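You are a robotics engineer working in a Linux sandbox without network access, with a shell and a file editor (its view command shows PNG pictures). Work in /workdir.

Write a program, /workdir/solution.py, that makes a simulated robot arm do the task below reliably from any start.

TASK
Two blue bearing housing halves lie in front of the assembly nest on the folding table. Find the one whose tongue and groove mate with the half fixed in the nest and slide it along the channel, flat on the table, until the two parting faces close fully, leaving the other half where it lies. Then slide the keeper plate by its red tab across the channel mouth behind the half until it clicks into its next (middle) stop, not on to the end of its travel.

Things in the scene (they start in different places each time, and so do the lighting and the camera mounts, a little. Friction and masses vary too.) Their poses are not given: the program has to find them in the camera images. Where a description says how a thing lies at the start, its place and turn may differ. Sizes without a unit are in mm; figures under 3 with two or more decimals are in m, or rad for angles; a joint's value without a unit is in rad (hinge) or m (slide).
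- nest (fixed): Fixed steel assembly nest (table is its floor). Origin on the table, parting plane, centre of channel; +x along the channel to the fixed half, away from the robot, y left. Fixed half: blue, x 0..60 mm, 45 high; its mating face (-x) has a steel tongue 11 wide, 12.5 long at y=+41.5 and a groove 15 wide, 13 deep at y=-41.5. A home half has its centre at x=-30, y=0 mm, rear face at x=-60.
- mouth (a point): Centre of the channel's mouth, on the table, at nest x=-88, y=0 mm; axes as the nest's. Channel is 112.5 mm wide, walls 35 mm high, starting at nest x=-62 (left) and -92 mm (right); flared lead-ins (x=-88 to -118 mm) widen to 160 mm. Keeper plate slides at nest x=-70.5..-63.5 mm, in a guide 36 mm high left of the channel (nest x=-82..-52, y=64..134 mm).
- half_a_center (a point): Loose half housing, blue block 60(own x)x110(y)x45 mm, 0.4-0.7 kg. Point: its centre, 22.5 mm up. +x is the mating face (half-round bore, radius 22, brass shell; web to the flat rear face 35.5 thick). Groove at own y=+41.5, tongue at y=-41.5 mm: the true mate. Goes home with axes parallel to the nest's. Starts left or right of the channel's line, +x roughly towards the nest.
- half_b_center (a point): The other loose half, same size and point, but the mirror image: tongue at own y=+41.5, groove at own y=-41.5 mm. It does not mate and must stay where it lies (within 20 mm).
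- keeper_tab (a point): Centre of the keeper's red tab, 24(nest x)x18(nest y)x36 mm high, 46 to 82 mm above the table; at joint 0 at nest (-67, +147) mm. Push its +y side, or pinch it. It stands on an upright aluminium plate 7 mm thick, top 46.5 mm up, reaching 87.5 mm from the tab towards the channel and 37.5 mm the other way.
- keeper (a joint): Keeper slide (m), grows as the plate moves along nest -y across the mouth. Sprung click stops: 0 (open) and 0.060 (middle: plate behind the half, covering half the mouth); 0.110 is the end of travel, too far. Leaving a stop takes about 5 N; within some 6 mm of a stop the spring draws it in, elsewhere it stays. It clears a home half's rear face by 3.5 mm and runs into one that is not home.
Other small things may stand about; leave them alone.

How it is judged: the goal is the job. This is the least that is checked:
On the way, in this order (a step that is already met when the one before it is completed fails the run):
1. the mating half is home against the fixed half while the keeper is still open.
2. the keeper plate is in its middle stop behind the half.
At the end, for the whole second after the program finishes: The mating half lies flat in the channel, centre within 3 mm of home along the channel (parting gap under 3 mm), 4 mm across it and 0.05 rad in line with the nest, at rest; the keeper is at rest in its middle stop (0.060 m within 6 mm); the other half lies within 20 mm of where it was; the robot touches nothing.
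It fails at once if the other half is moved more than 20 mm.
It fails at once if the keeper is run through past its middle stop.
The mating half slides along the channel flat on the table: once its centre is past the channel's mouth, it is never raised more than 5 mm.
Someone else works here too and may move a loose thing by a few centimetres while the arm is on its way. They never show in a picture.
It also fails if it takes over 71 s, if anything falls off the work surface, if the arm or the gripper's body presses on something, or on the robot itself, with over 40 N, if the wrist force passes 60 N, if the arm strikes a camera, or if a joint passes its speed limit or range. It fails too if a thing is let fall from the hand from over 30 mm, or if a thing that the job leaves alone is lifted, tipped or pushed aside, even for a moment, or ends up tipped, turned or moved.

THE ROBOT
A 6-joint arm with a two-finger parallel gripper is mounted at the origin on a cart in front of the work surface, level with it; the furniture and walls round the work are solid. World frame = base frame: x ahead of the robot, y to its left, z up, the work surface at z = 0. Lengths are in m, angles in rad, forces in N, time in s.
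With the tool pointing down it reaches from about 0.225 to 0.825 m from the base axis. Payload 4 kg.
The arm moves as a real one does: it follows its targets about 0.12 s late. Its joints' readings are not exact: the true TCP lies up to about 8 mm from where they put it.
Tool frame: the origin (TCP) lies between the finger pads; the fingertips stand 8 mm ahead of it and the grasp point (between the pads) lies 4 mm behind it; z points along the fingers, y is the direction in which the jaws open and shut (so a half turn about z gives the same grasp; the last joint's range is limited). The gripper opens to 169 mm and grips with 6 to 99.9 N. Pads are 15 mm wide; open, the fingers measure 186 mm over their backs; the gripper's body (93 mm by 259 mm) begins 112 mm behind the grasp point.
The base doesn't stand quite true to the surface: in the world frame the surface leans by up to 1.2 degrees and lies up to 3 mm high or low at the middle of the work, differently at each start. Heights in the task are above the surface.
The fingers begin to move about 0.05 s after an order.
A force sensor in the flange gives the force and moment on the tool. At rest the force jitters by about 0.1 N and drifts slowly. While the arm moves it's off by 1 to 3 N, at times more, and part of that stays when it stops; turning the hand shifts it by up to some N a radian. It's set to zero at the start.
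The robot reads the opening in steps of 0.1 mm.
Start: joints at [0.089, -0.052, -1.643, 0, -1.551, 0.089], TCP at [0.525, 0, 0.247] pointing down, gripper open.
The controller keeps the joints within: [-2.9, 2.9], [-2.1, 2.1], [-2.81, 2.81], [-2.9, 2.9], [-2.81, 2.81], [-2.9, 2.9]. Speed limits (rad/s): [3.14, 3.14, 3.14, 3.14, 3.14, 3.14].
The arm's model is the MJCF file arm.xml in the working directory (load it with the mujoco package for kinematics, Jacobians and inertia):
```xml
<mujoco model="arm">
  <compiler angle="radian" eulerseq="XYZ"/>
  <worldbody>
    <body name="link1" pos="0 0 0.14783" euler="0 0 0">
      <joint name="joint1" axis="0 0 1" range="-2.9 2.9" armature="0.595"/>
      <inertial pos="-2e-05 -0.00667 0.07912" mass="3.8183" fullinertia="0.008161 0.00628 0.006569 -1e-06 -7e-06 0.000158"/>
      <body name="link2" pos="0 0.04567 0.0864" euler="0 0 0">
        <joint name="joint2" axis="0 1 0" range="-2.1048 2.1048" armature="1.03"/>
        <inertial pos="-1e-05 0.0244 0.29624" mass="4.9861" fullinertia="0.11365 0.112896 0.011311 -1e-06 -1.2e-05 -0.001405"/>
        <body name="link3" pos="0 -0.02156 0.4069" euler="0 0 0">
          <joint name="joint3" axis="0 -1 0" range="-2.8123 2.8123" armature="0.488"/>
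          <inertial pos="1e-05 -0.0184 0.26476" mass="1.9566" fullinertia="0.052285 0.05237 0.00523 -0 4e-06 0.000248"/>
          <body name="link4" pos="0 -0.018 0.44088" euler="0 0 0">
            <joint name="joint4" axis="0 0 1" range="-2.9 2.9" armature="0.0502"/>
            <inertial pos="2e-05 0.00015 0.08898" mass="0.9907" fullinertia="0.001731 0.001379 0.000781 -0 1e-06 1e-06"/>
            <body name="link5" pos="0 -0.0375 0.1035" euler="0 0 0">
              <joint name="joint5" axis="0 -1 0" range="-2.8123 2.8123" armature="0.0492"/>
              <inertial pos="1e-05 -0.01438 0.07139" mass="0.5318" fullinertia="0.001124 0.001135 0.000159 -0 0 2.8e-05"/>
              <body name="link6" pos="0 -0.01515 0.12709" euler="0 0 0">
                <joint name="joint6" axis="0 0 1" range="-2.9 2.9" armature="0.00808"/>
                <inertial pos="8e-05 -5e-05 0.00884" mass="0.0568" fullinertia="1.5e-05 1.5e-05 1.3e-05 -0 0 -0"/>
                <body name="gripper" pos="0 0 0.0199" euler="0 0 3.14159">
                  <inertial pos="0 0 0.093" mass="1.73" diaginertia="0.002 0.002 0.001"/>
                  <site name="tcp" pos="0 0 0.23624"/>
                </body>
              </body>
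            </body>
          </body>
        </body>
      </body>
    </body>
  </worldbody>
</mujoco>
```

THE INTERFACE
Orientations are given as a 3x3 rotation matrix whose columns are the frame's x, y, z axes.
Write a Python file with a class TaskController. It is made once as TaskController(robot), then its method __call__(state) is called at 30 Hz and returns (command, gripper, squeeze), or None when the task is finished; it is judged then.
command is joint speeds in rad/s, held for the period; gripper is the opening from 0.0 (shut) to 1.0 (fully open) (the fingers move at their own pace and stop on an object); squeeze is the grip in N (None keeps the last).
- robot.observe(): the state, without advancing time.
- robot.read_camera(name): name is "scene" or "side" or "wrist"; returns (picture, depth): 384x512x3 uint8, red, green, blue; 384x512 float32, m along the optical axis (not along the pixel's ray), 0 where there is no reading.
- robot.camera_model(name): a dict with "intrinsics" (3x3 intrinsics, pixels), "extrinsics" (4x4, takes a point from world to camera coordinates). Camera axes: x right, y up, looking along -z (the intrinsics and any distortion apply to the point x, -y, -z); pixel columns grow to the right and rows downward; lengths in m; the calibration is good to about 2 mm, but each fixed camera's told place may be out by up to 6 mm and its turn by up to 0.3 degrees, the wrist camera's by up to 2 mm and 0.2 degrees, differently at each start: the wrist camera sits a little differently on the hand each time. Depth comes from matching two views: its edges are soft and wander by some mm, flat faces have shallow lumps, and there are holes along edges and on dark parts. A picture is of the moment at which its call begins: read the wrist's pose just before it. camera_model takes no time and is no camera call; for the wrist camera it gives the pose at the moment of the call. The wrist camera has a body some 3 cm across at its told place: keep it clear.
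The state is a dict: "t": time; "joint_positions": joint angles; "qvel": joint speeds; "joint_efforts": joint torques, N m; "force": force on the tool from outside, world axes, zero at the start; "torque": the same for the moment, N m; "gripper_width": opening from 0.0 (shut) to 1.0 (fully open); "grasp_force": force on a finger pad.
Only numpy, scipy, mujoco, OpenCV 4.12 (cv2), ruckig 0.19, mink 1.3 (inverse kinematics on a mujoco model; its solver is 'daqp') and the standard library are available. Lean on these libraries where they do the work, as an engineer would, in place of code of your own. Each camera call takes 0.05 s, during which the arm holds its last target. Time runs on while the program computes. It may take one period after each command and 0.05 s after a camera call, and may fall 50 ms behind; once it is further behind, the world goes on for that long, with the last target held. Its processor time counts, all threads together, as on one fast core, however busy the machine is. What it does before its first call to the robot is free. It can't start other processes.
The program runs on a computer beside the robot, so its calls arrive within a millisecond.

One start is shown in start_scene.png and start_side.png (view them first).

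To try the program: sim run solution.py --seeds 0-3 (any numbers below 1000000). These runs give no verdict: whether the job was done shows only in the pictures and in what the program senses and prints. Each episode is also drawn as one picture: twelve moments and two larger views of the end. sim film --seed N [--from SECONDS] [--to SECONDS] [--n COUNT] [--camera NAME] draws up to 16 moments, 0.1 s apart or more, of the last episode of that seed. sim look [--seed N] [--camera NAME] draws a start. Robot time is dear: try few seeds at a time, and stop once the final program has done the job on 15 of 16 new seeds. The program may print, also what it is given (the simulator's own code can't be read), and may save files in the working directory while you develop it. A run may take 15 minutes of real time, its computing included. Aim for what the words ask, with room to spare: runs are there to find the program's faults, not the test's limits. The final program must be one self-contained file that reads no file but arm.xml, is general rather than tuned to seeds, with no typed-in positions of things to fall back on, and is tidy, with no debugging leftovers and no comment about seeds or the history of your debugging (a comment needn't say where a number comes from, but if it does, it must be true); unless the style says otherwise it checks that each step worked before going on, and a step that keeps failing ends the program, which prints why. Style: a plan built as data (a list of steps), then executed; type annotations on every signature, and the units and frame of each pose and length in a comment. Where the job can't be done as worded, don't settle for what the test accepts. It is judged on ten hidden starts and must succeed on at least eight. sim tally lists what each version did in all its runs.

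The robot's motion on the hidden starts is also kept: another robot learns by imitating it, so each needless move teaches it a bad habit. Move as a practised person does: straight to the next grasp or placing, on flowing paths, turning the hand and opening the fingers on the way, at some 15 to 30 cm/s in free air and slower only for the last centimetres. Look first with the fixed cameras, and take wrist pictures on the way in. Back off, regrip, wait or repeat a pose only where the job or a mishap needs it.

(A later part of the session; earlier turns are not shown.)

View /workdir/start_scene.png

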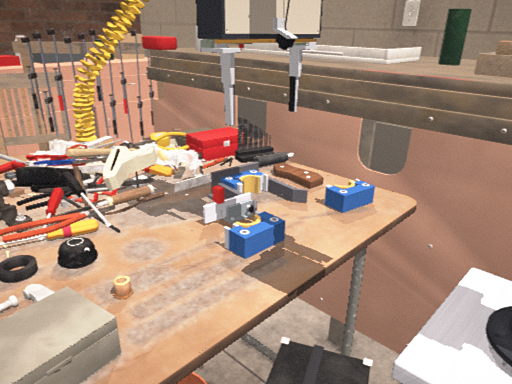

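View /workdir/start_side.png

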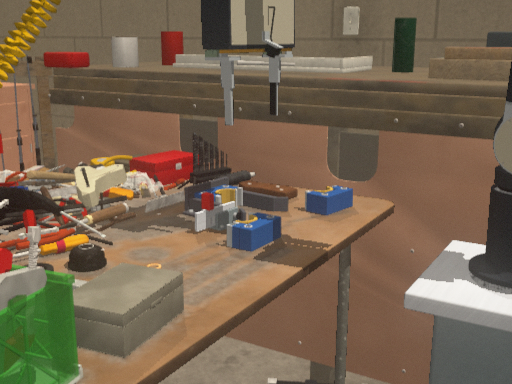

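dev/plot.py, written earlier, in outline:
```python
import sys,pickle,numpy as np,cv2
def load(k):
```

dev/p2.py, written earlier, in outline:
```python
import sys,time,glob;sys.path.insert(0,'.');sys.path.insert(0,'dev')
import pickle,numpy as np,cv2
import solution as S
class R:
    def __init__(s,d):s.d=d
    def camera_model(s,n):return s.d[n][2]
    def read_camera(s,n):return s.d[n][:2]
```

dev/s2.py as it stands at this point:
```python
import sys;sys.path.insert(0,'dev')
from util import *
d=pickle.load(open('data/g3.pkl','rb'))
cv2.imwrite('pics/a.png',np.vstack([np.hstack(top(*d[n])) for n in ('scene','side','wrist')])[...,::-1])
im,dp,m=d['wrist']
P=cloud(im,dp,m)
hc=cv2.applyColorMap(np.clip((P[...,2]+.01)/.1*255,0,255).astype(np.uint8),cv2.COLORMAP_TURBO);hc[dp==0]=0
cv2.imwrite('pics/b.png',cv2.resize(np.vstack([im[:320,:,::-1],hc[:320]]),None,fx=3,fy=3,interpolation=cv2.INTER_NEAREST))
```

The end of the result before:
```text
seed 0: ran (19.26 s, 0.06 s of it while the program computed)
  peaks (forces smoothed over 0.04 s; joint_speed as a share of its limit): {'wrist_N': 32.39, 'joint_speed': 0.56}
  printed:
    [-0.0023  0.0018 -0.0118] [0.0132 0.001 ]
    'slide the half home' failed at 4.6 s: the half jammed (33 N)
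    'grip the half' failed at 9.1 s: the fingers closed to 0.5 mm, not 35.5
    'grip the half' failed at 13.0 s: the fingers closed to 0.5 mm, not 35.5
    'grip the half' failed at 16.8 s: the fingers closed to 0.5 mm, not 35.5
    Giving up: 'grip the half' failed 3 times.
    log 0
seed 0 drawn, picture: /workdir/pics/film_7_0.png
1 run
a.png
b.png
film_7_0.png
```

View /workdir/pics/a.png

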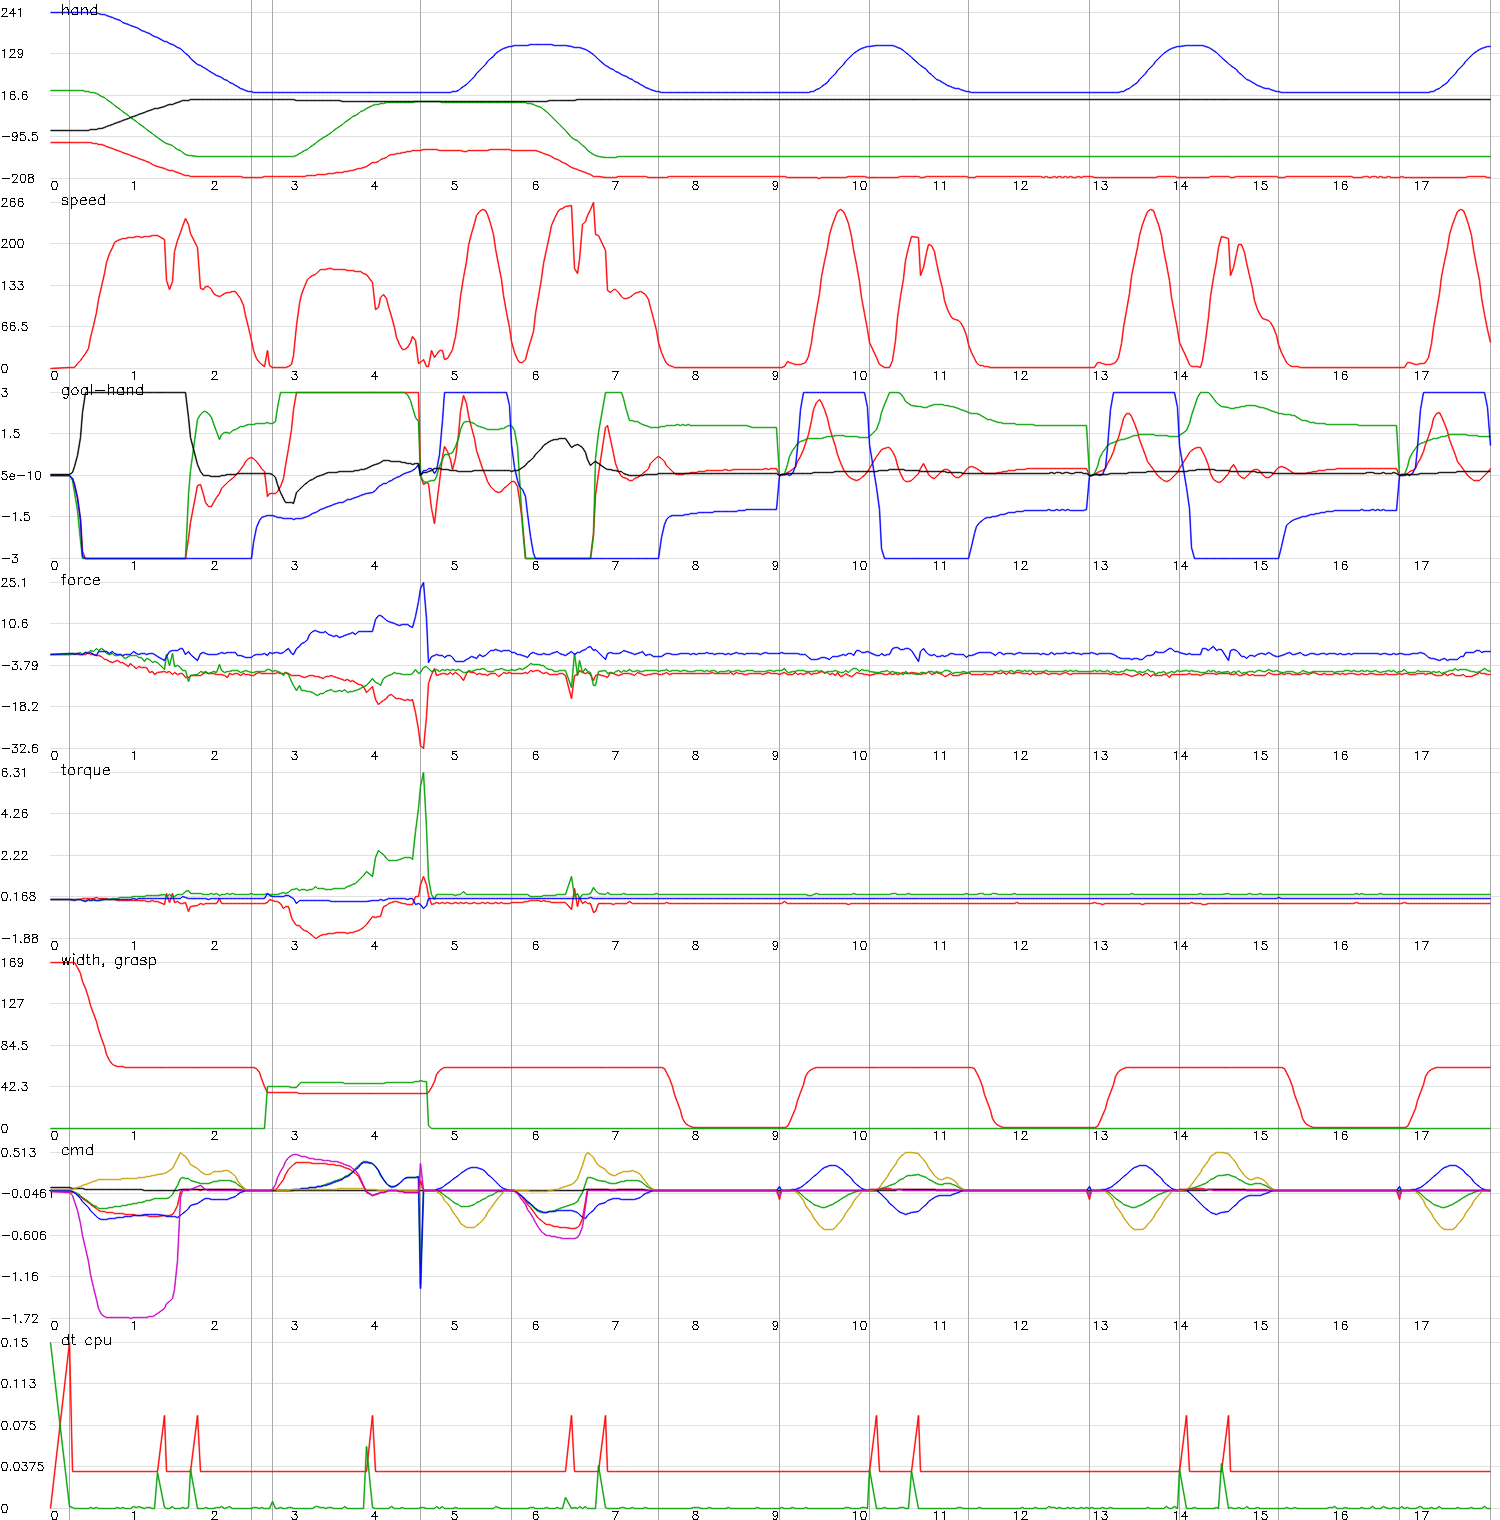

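View /workdir/pics/film_7_0.png

```bash
cd /workdir; cat > dev/tab.py <<'E'
import sys;sys.path.insert(0,'dev')
from plot import *
np.set_printoptions(precision=1,suppress=True,linewidth=200,formatter={'float':'{:6.1f}'.format})
d,L,t,G,H,F=load(sys.argv[1]);a,b=float(sys.argv[2]),float(sys.argv[3]);n=int(sys.argv[4]) if len(sys.argv)>4 else 1
for i in range(0,len(L),n):
    l=L[i]
    if a<=t[i]<=b:print(f'{t[i]:.2f}',G[i],H[i],F[i],(l['st']['torque']*10),f"{l['st']['gripper_width']*169:.1f} {l['st']['grasp_force']:.0f}",(l['q']-l['st']['joint_positions'])*1e3 if len(sys.argv)>5 else '')
E
python dev/tab.py 0 2.3 4.9 1 q
cat > dev/pics.py <<'E'
import sys;sys.path.insert(0,'dev')
from plot import *
from p2 import draw
ims=[]
for k in sys.argv[1:]:
  d,L,t,G,H,F=load(k)
  for n,im,dp,m,st in d['pics'][2:10]:
    i=min(np.searchsorted(t,st['t']+.01),len(L)-1);im=im.copy()
    draw(im,m,d['table'],S.nest_prisms(),L[i]['nest'],(0,255,0),1);draw(im,m,d['table'],[(S.half_outline(-1),45)],L[i]['half'],(255,0,255),1)
    cv2.putText(im,f"{k} {st['t']:.2f}",(5,370),0,.6,(255,255,255));ims.append(im)
while len(ims)%4:ims.append(ims[0]*0)
cv2.imwrite('pics/b.png',np.vstack([np.hstack(ims[i:i+4]) for i in range(0,len(ims),4)])[...,::-1])
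E
python dev/pics.py 0
```

View /workdir/pics/b.png

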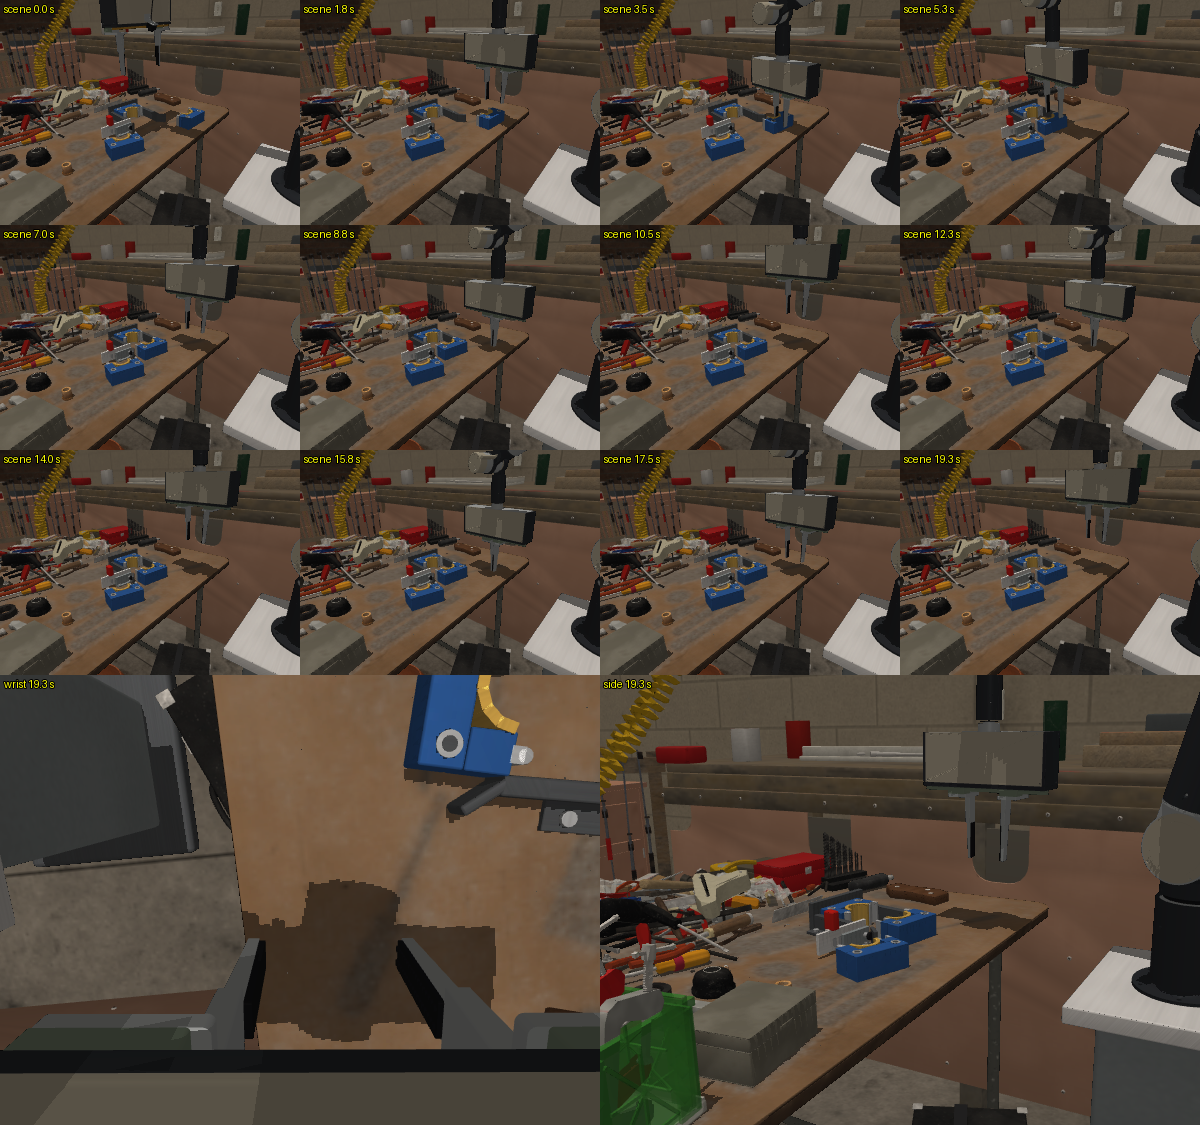

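```text
2.31 [-204.7 -147.4   25.9    4.8] [-204.7 -149.0   42.8    4.8] [  -6.9   -5.6    0.5] [  -1.8    2.8    0.7] 62.0 0 [   1.7   20.1  -16.2    3.4   35.0   -0.6]
2.34 [-204.7 -147.4   23.9    4.8] [-204.8 -149.1   38.8    4.8] [  -6.6   -5.6   -0.4] [  -1.8    2.7    0.8] 62.0 0 [   1.7   18.1  -14.0    3.4   31.0   -0.8]
2.38 [-204.7 -147.4   22.8    4.8] [-204.9 -149.1   35.1    4.8] [  -7.4   -6.5   -0.4] [  -1.9    2.9    0.7] 62.0 0 [   1.7   15.4  -11.3    3.4   25.8   -0.8]
2.41 [-204.7 -147.4   22.2    4.8] [-205.1 -149.1   31.8    4.8] [  -6.6   -6.0   -1.0] [  -1.6    2.9    0.7] 62.0 0 [   1.7   12.2   -8.4    3.4   20.2   -0.9]
2.44 [-204.7 -147.4   22.0    4.8] [-205.2 -149.2   29.0    4.8] [  -7.1   -5.7   -1.1] [  -1.8    2.8    0.8] 62.0 0 [   1.7    9.2   -5.7    3.4   14.9   -0.9]
2.48 [-204.7 -147.4   22.0    4.8] [-205.3 -149.2   26.9    4.7] [  -7.2   -6.2   -1.2] [  -1.7    2.8    0.7] 62.0 0 [   1.7    6.7   -3.6    3.5   10.5   -1.0]
2.51 [-204.7 -147.4   22.0    4.8] [-205.4 -149.2   25.4    4.7] [  -7.3   -6.4   -1.1] [  -1.7    2.9    0.7] 62.0 0 [   1.7    5.0   -2.1    3.5    7.3   -1.0]
2.54 [-204.7 -147.4   22.0    4.8] [-205.3 -149.2   24.4    4.7] [  -7.4   -6.3   -0.5] [  -1.7    2.9    0.7] 62.0 0 [   1.7    3.8   -1.2    3.5    5.2   -1.0]
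2.58 [-204.7 -147.4   22.0    4.8] [-205.2 -149.2   23.9    4.7] [  -6.8   -6.2   -0.1] [  -1.6    2.8    0.6] 61.0 0 [   1.7    3.2   -0.7    3.5    3.8   -1.0]
2.61 [-204.7 -147.4   22.0    4.8] [-205.1 -149.2   23.7    4.7] [  -6.5   -6.1   -0.1] [  -1.7    2.7    0.9] 56.6 0 [   1.6    2.8   -0.5    3.5    2.9   -1.0]
2.64 [-204.7 -147.4   22.0    4.8] [-205.0 -149.2   23.5    4.7] [  -6.8   -5.9   -0.1] [  -1.7    2.8    0.6] 50.0 0 [   1.6    2.7   -0.4    3.5    2.4   -1.1]
2.67 [-204.7 -147.4   22.0    4.8] [-204.9 -149.2   23.5    4.7] [  -6.8   -5.9    0.1] [  -1.6    2.7    0.6] 42.5 0 [   1.6    2.6   -0.4    3.5    2.0   -1.1]
2.71 [-204.7 -147.4   22.0    4.8] [-203.9 -149.3   23.5    4.8] [  -6.8   -5.5   -0.3] [  -1.5    3.0    3.0] 36.1 42 [   1.5    2.5   -0.4    3.4   -0.4   -0.9]
2.74 [-204.7 -147.4   22.0    4.8] [-204.0 -149.2   23.5    4.8] [  -6.8   -5.3    0.7] [   0.3    2.6    2.0] 35.8 42 [   1.4    2.6   -0.4    3.4   -0.2   -0.9]
2.77 [-204.7 -147.4   22.0    4.8] [-204.0 -149.2   23.5    4.8] [  -6.7   -6.0    0.3] [  -0.4    2.8    1.7] 35.8 42 [   1.4    2.6   -0.4    3.4   -0.1   -0.7]
2.81 [-204.7 -147.3   22.0    4.7] [-204.1 -149.2   23.5    4.8] [  -6.7   -5.7    0.7] [  -0.8    2.8    1.8] 35.8 42 [   1.6    2.6   -0.4    3.4   -0.0    1.7]
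2.84 [-204.6 -146.8   21.9    4.4] [-204.0 -149.2   23.5    4.8] [  -6.5   -5.9    0.4] [  -1.0    2.8    1.5] 35.8 42 [   2.8    2.5   -0.5    3.4   -0.0    7.3]
2.88 [-204.5 -145.5   21.9    4.1] [-204.0 -149.2   23.5    4.7] [  -6.7   -6.3    0.3] [  -1.9    3.0    1.9] 35.8 42 [   5.6    2.4   -0.6    3.5    0.0   15.2]
2.91 [-204.2 -143.4   21.9    3.8] [-204.0 -149.2   23.5    4.6] [  -6.7   -7.4    0.6] [  -4.0    3.8    1.9] 35.8 42 [  10.5    2.2   -0.8    3.6    0.0   23.9]
2.94 [-203.7 -140.4   21.9    3.5] [-204.1 -149.1   23.5    4.5] [  -6.3   -6.4    1.2] [  -3.1    3.4    2.0] 35.8 42 [  17.5    1.9   -1.0    3.5    0.1   33.1]
2.98 [-203.1 -136.5   21.9    3.2] [-204.1 -149.1   23.4    4.1] [  -6.9   -7.0    2.0] [  -3.4    3.6    2.1] 35.8 42 [  26.4    1.6   -1.1    3.6    0.1   42.0]
3.01 [-202.4 -132.0   21.9    2.9] [-204.1 -148.9   23.4    3.9] [  -7.4   -9.7    0.2] [  -8.7    5.0    1.2] 35.8 42 [  34.6    1.5   -1.0    6.2    0.3   49.5]
3.04 [-201.7 -127.0   21.8    2.6] [-204.1 -148.2   23.5    3.7] [  -7.5  -11.0   -0.0] [ -10.9    5.1    0.6] 35.8 41 [  41.5    1.4   -0.5   10.2    0.6   55.1]
3.08 [-200.9 -121.8   21.8    2.4] [-203.9 -146.0   23.4    3.0] [  -7.3  -12.6    2.0] [ -12.8    5.7   -1.7] 35.7 41 [  47.6    1.6   -0.1   11.4    1.4   53.6]
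3.11 [-200.1 -116.5   21.8    2.2] [-203.8 -142.5   23.4    2.8] [  -7.5  -10.9    2.6] [ -12.8    4.6   -0.2] 35.5 46 [  51.8    2.0    0.2   11.4    2.7   56.4]
3.14 [-199.3 -111.3   21.8    2.0] [-203.4 -138.6   23.4    2.5] [  -7.9  -12.5    3.8] [ -14.3    5.0   -0.4] 35.5 46 [  54.7    2.5    0.8   11.7    3.4   57.5]
3.17 [-198.5 -106.0   21.8    1.9] [-202.7 -134.3   23.4    2.2] [  -8.1  -12.7    4.0] [ -14.9    5.2   -0.4] 35.5 46 [  56.5    3.2    1.5   12.1    3.5   57.6]
3.21 [-197.7 -100.7   21.8    1.8] [-202.0 -129.7   23.3    2.0] [  -8.0  -12.9    5.2] [ -15.5    4.7   -0.4] 35.5 46 [  57.6    4.0    2.4   12.3    3.6   57.2]
3.24 [-196.9  -95.5   21.9    1.6] [-201.3 -124.9   23.3    1.8] [  -7.6  -13.0    6.7] [ -16.7    5.0   -0.4] 35.5 46 [  58.2    5.1    3.4   12.7    3.7   56.5]
3.27 [-196.1  -90.2   21.9    1.5] [-200.6 -120.0   23.3    1.7] [  -7.6  -13.2    7.8] [ -17.6    5.1   -0.2] 35.5 46 [  58.6    6.2    4.6   13.2    3.8   55.7]
3.31 [-195.3  -84.9   21.9    1.4] [-200.1 -115.1   23.3    1.5] [  -7.7  -14.2    8.1] [ -18.8    6.4   -0.4] 35.5 46 [  58.7    7.5    5.8   13.7    4.1   54.8]
3.34 [-194.5  -79.7   22.0    1.3] [-199.3 -110.0   23.3    1.4] [  -7.7  -14.3    7.7] [ -18.5    5.7   -0.2] 35.5 46 [  58.8    8.5    6.8   13.8    4.2   53.9]
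3.38 [-193.6  -74.4   22.0    1.2] [-198.6 -104.8   23.3    1.2] [  -8.1  -13.7    7.5] [ -17.6    5.4   -0.2] 35.5 46 [  58.7    9.5    7.8   13.8    4.4   53.1]
3.41 [-192.8  -69.1   22.0    1.1] [-197.8  -99.6   23.2    1.1] [  -8.5  -13.6    7.5] [ -17.2    5.5   -0.4] 35.5 46 [  58.5   10.4    8.7   13.8    4.6   52.3]
3.44 [-191.9  -63.9   22.1    1.0] [-197.1  -94.3   23.2    1.0] [  -8.0  -13.0    7.8] [ -17.1    5.4   -0.3] 35.5 46 [  58.2   11.5    9.8   13.8    4.8   51.5]
3.48 [-190.9  -58.6   22.1    1.0] [-196.3  -89.1   23.2    0.9] [  -7.8  -12.8    6.9] [ -16.8    5.2   -0.4] 35.5 46 [  57.8   12.8   11.0   13.8    5.1   50.8]
3.51 [-189.8  -53.4   22.1    0.9] [-195.5  -83.8   23.2    0.8] [  -7.5  -12.5    6.3] [ -16.5    5.3   -0.6] 35.5 46 [  57.4   14.4   12.4   13.8    5.5   50.1]
3.54 [-188.6  -48.2   22.1    0.8] [-194.7  -78.6   23.2    0.7] [  -7.7  -13.0    6.1] [ -16.4    5.4   -0.6] 35.5 46 [  56.8   16.0   14.0   13.8    5.9   49.4]
3.58 [-187.2  -43.1   22.1    0.7] [-193.8  -73.4   23.2    0.6] [  -8.1  -12.9    6.6] [ -16.3    5.4   -0.6] 35.5 46 [  56.1   17.9   15.7   13.8    6.4   48.6]
3.61 [-185.7  -38.0   22.2    0.6] [-192.9  -68.2   23.2    0.5] [  -8.6  -12.6    5.7] [ -16.3    5.5   -0.7] 35.5 46 [  55.3   19.9   17.6   13.8    6.9   47.7]
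3.64 [-184.0  -32.9   22.2    0.5] [-191.9  -63.1   23.2    0.4] [  -8.8  -12.9    6.0] [ -16.1    5.6   -0.8] 35.5 46 [  54.3   22.1   19.7   13.7    7.4   46.6]
3.67 [-182.1  -27.9   22.2    0.5] [-190.8  -57.9   23.2    0.3] [  -9.1  -12.4    6.6] [ -15.9    5.8   -0.6] 35.5 45 [  53.2   24.5   21.9   13.7    8.0   45.4]
3.71 [-180.0  -23.0   22.2    0.4] [-189.6  -52.8   23.1    0.3] [  -8.8  -13.2    6.8] [ -16.4    6.5   -0.9] 35.5 45 [  51.8   27.1   24.5   13.7    8.6   43.9]
3.74 [-177.5  -18.3   22.2    0.3] [-188.3  -47.8   23.1    0.2] [  -9.5  -12.9    7.0] [ -16.0    7.0   -0.8] 35.5 45 [  50.1   30.0   27.3   13.7    9.3   42.1]
3.77 [-174.7  -13.8   22.3    0.2] [-186.8  -42.8   23.1    0.1] [  -9.3  -12.9    7.5] [ -15.9    7.5   -0.8] 35.5 45 [  47.9   33.3   30.6   13.7    9.9   39.8]
3.81 [-171.5   -9.6   22.3    0.2] [-185.1  -37.9   23.1    0.0] [  -9.7  -12.7    6.7] [ -15.7    8.3   -1.0] 35.5 45 [  45.1   37.1   34.2   13.6   10.6   36.9]
3.84 [-167.7   -5.8   22.3    0.1] [-183.2  -33.2   23.1   -0.1] [ -10.4  -12.3    7.7] [ -15.1    9.6   -0.8] 35.5 45 [  41.4   41.4   38.5   13.6   11.3   32.9]
3.88 [-163.3   -2.8   22.4    0.0] [-180.9  -28.5   23.1   -0.1] [ -10.7  -11.8    8.0] [ -14.5   10.8   -0.8] 35.5 46 [  36.3   46.1   43.2   13.6   11.9   27.5]
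3.91 [-158.4   -0.8   22.4    0.0] [-178.4  -24.1   23.1   -0.2] [ -11.4  -11.3    7.8] [ -13.5   11.9   -0.8] 35.5 46 [  29.6   50.7   48.0   13.6   12.4   20.2]
3.94 [-153.3   -0.0   22.4    0.0] [-175.5  -20.1   23.1   -0.3] [ -13.2  -10.8    8.0] [ -12.2   14.1   -0.6] 35.5 46 [  21.3   54.4   51.8   13.5   12.9   11.3]
4.03 [-148.4    0.0   22.4    0.0] [-167.1  -12.2   23.1   -0.3] [ -11.1   -8.6    7.7] [  -8.2   11.6   -0.1] 35.5 46 [   7.1   43.1   41.5   12.5   11.5   -4.0]
4.06 [-144.0   -0.0   22.5    0.0] [-164.6  -10.3   23.1   -0.4] [ -15.9  -10.0   12.0] [  -8.7   20.9   -0.1] 35.5 46 [   2.8   46.3   45.1   11.6   11.8   -8.6]
4.09 [-140.4    0.0   22.6    0.0] [-161.8   -8.8   23.0   -0.4] [ -17.4  -10.2   13.4] [  -8.2   24.3   -0.1] 35.5 46 [   0.2   46.7   45.9   10.4   11.9  -11.3]
4.12 [-137.6   -0.0   22.6    0.0] [-158.3   -7.3   23.0   -0.5] [ -16.8  -10.9   13.3] [  -8.0   23.5    0.2] 35.5 46 [  -1.1   44.1   43.4    8.4   11.8  -12.7]
4.16 [-135.7   -0.0   22.7    0.0] [-154.7   -5.8   23.0   -0.5] [ -16.3   -8.3   12.6] [  -3.0   22.2   -0.2] 35.5 46 [  -1.7   39.0   38.5    6.1   11.6  -13.6]
4.19 [-134.4    0.0   22.8    0.0] [-151.1   -4.8   23.1   -0.5] [ -15.3   -7.7   11.7] [  -2.6   20.4    0.4] 35.5 46 [  -1.8   32.7   32.5    5.2   11.4  -13.2]
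4.22 [-133.6   -0.0   22.8    0.0] [-147.9   -4.2   23.0   -0.5] [ -14.5   -7.3   11.5] [  -1.5   19.7    0.7] 35.5 46 [  -1.4   26.4   26.4    4.7   11.2  -12.4]
4.26 [-133.0   -0.0   22.9    0.0] [-145.2   -3.9   23.1   -0.5] [ -14.1   -7.1   11.0] [  -1.1   19.2    0.5] 35.5 46 [  -0.9   21.0   21.1    4.3   11.1  -11.6]
4.29 [-132.4    0.0   22.9    0.0] [-143.1   -3.6   23.1   -0.5] [ -15.1   -6.5   10.5] [  -0.9   19.2    0.6] 35.5 46 [  -0.6   17.1   17.3    4.2   11.0  -11.0]
4.33 [-131.6    0.0   23.0    0.0] [-141.4   -3.5   23.0   -0.5] [ -15.6   -6.7   10.2] [  -0.9   19.6    0.7] 35.5 46 [  -0.5   14.9   15.3    4.1   10.9  -10.7]
4.36 [-130.3   -0.0   23.0    0.0] [-140.2   -3.3   23.1   -0.5] [ -15.5   -6.8   10.1] [  -1.2   19.9    0.8] 35.5 46 [  -0.7   14.9   15.4    4.1   10.7  -10.7]
4.39 [-128.5   -0.0   23.0    0.0] [-139.2   -3.2   23.0   -0.5] [ -15.9   -7.0   10.4] [  -1.7   20.5    0.7] 35.5 46 [  -1.3   16.7   17.4    4.1   10.6  -11.1]
4.42 [-126.4    0.0   23.1    0.0] [-138.3   -3.1   23.0   -0.5] [ -16.2   -7.0   10.4] [  -1.8   20.9    0.5] 35.5 46 [  -2.1   19.6   20.4    4.1   10.4  -11.6]
4.46 [-124.0   -0.0   23.1    0.0] [-137.1   -2.9   23.0   -0.4] [ -15.9   -7.2   10.3] [  -2.1   21.1    0.4] 35.5 46 [  -3.0   22.4   23.4    4.1   10.2  -12.1]
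4.49 [-121.7   -0.0   23.2    0.0] [-135.8   -2.7   23.0   -0.4] [ -16.1   -7.0    9.6] [  -2.1   20.7    0.5] 35.5 46 [  -3.8   24.6   25.8    4.1    9.9  -12.5]
4.53 [-119.4    0.0   23.2    0.0] [-134.1   -2.4   23.1   -0.4] [ -15.6   -6.8    9.3] [  -2.3   20.0    0.7] 35.5 46 [  -4.5   26.1   27.5    4.1    9.6  -12.7]
4.56 [-117.0    0.0   23.3    0.0] [-132.7   -2.1   23.0   -0.4] [ -20.2   -5.5   12.9] [   1.5   33.7   -2.2] 35.5 48 [  -5.2   27.0   28.7    3.6   10.4  -13.7]
4.59 [-114.7    0.0   23.4    0.0] [-132.5   -1.9   23.0   -0.4] [ -26.3   -6.8   18.4] [   1.7   44.9   -1.5] 35.5 48 [  -6.1   27.9   30.0    3.2   14.4  -14.3]
4.62 [-132.2   -1.8   23.0   -0.5] [-132.2   -1.8   23.0   -0.5] [ -31.6   -6.5   22.7] [   7.4   55.8   -2.3] 35.5 48 [  -1.2  -19.4  -19.4    1.8   20.9   -1.9]
4.66 [-132.2   -1.8   23.0   -0.5] [-131.9   -1.5   22.8   -0.5] [ -32.6   -4.6   25.1] [  11.7   63.1   -4.1] 35.5 48 [  -0.5  -24.1  -24.0    0.4   24.6   -1.9]
4.69 [-132.2   -1.8   23.0   -0.5] [-132.0   -1.5   22.8   -0.6] [ -21.8   -4.4   12.5] [   7.6   36.0   -2.9] 35.5 47 [  -0.3  -22.9  -22.9    0.1   23.4   -2.0]
4.72 [-132.2   -1.8   23.0   -0.5] [-131.9   -1.5   22.7   -0.6] [ -10.2   -4.9   -2.8] [   2.2   10.7    0.8] 36.5 2 [  -0.4  -17.1  -16.8    0.2   16.8   -2.4]
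4.76 [-132.2   -1.8   23.0   -0.5] [-131.0   -1.6   22.7   -0.6] [  -7.1   -6.2   -0.8] [  -2.1    2.5    0.6] 41.1 0 [  -0.2  -11.6  -11.2    0.6    8.5   -3.4]
4.79 [-132.2   -1.8   23.0   -0.5] [-130.5   -1.6   22.9   -0.7] [  -5.1   -5.6   -0.5] [  -1.9    0.2    0.5] 47.6 0 [  -0.3   -7.4   -7.2    1.0    3.1   -4.7]
4.83 [-132.2   -1.8   23.3   -0.5] [-131.2   -1.7   23.1   -0.7] [  -7.4   -5.2   -0.2] [  -1.4    2.7    0.7] 54.3 0 [  -0.4   -4.7   -4.4    1.1    1.7   -4.8]
4.86 [-132.2   -1.8   24.0   -0.5] [-132.0   -2.1   23.2   -0.7] [  -7.0   -5.9   -0.4] [  -1.8    2.6    0.8] 58.3 0 [  -0.4   -3.6   -2.0    1.5    0.9   -4.8]
4.89 [-132.2   -1.8   25.3   -0.5] [-132.9   -2.4   23.4   -0.7] [  -6.8   -5.3   -0.5] [  -1.5    2.7    0.6] 60.1 0 [  -0.4   -3.9    0.2    1.7   -0.3   -4.8]
```

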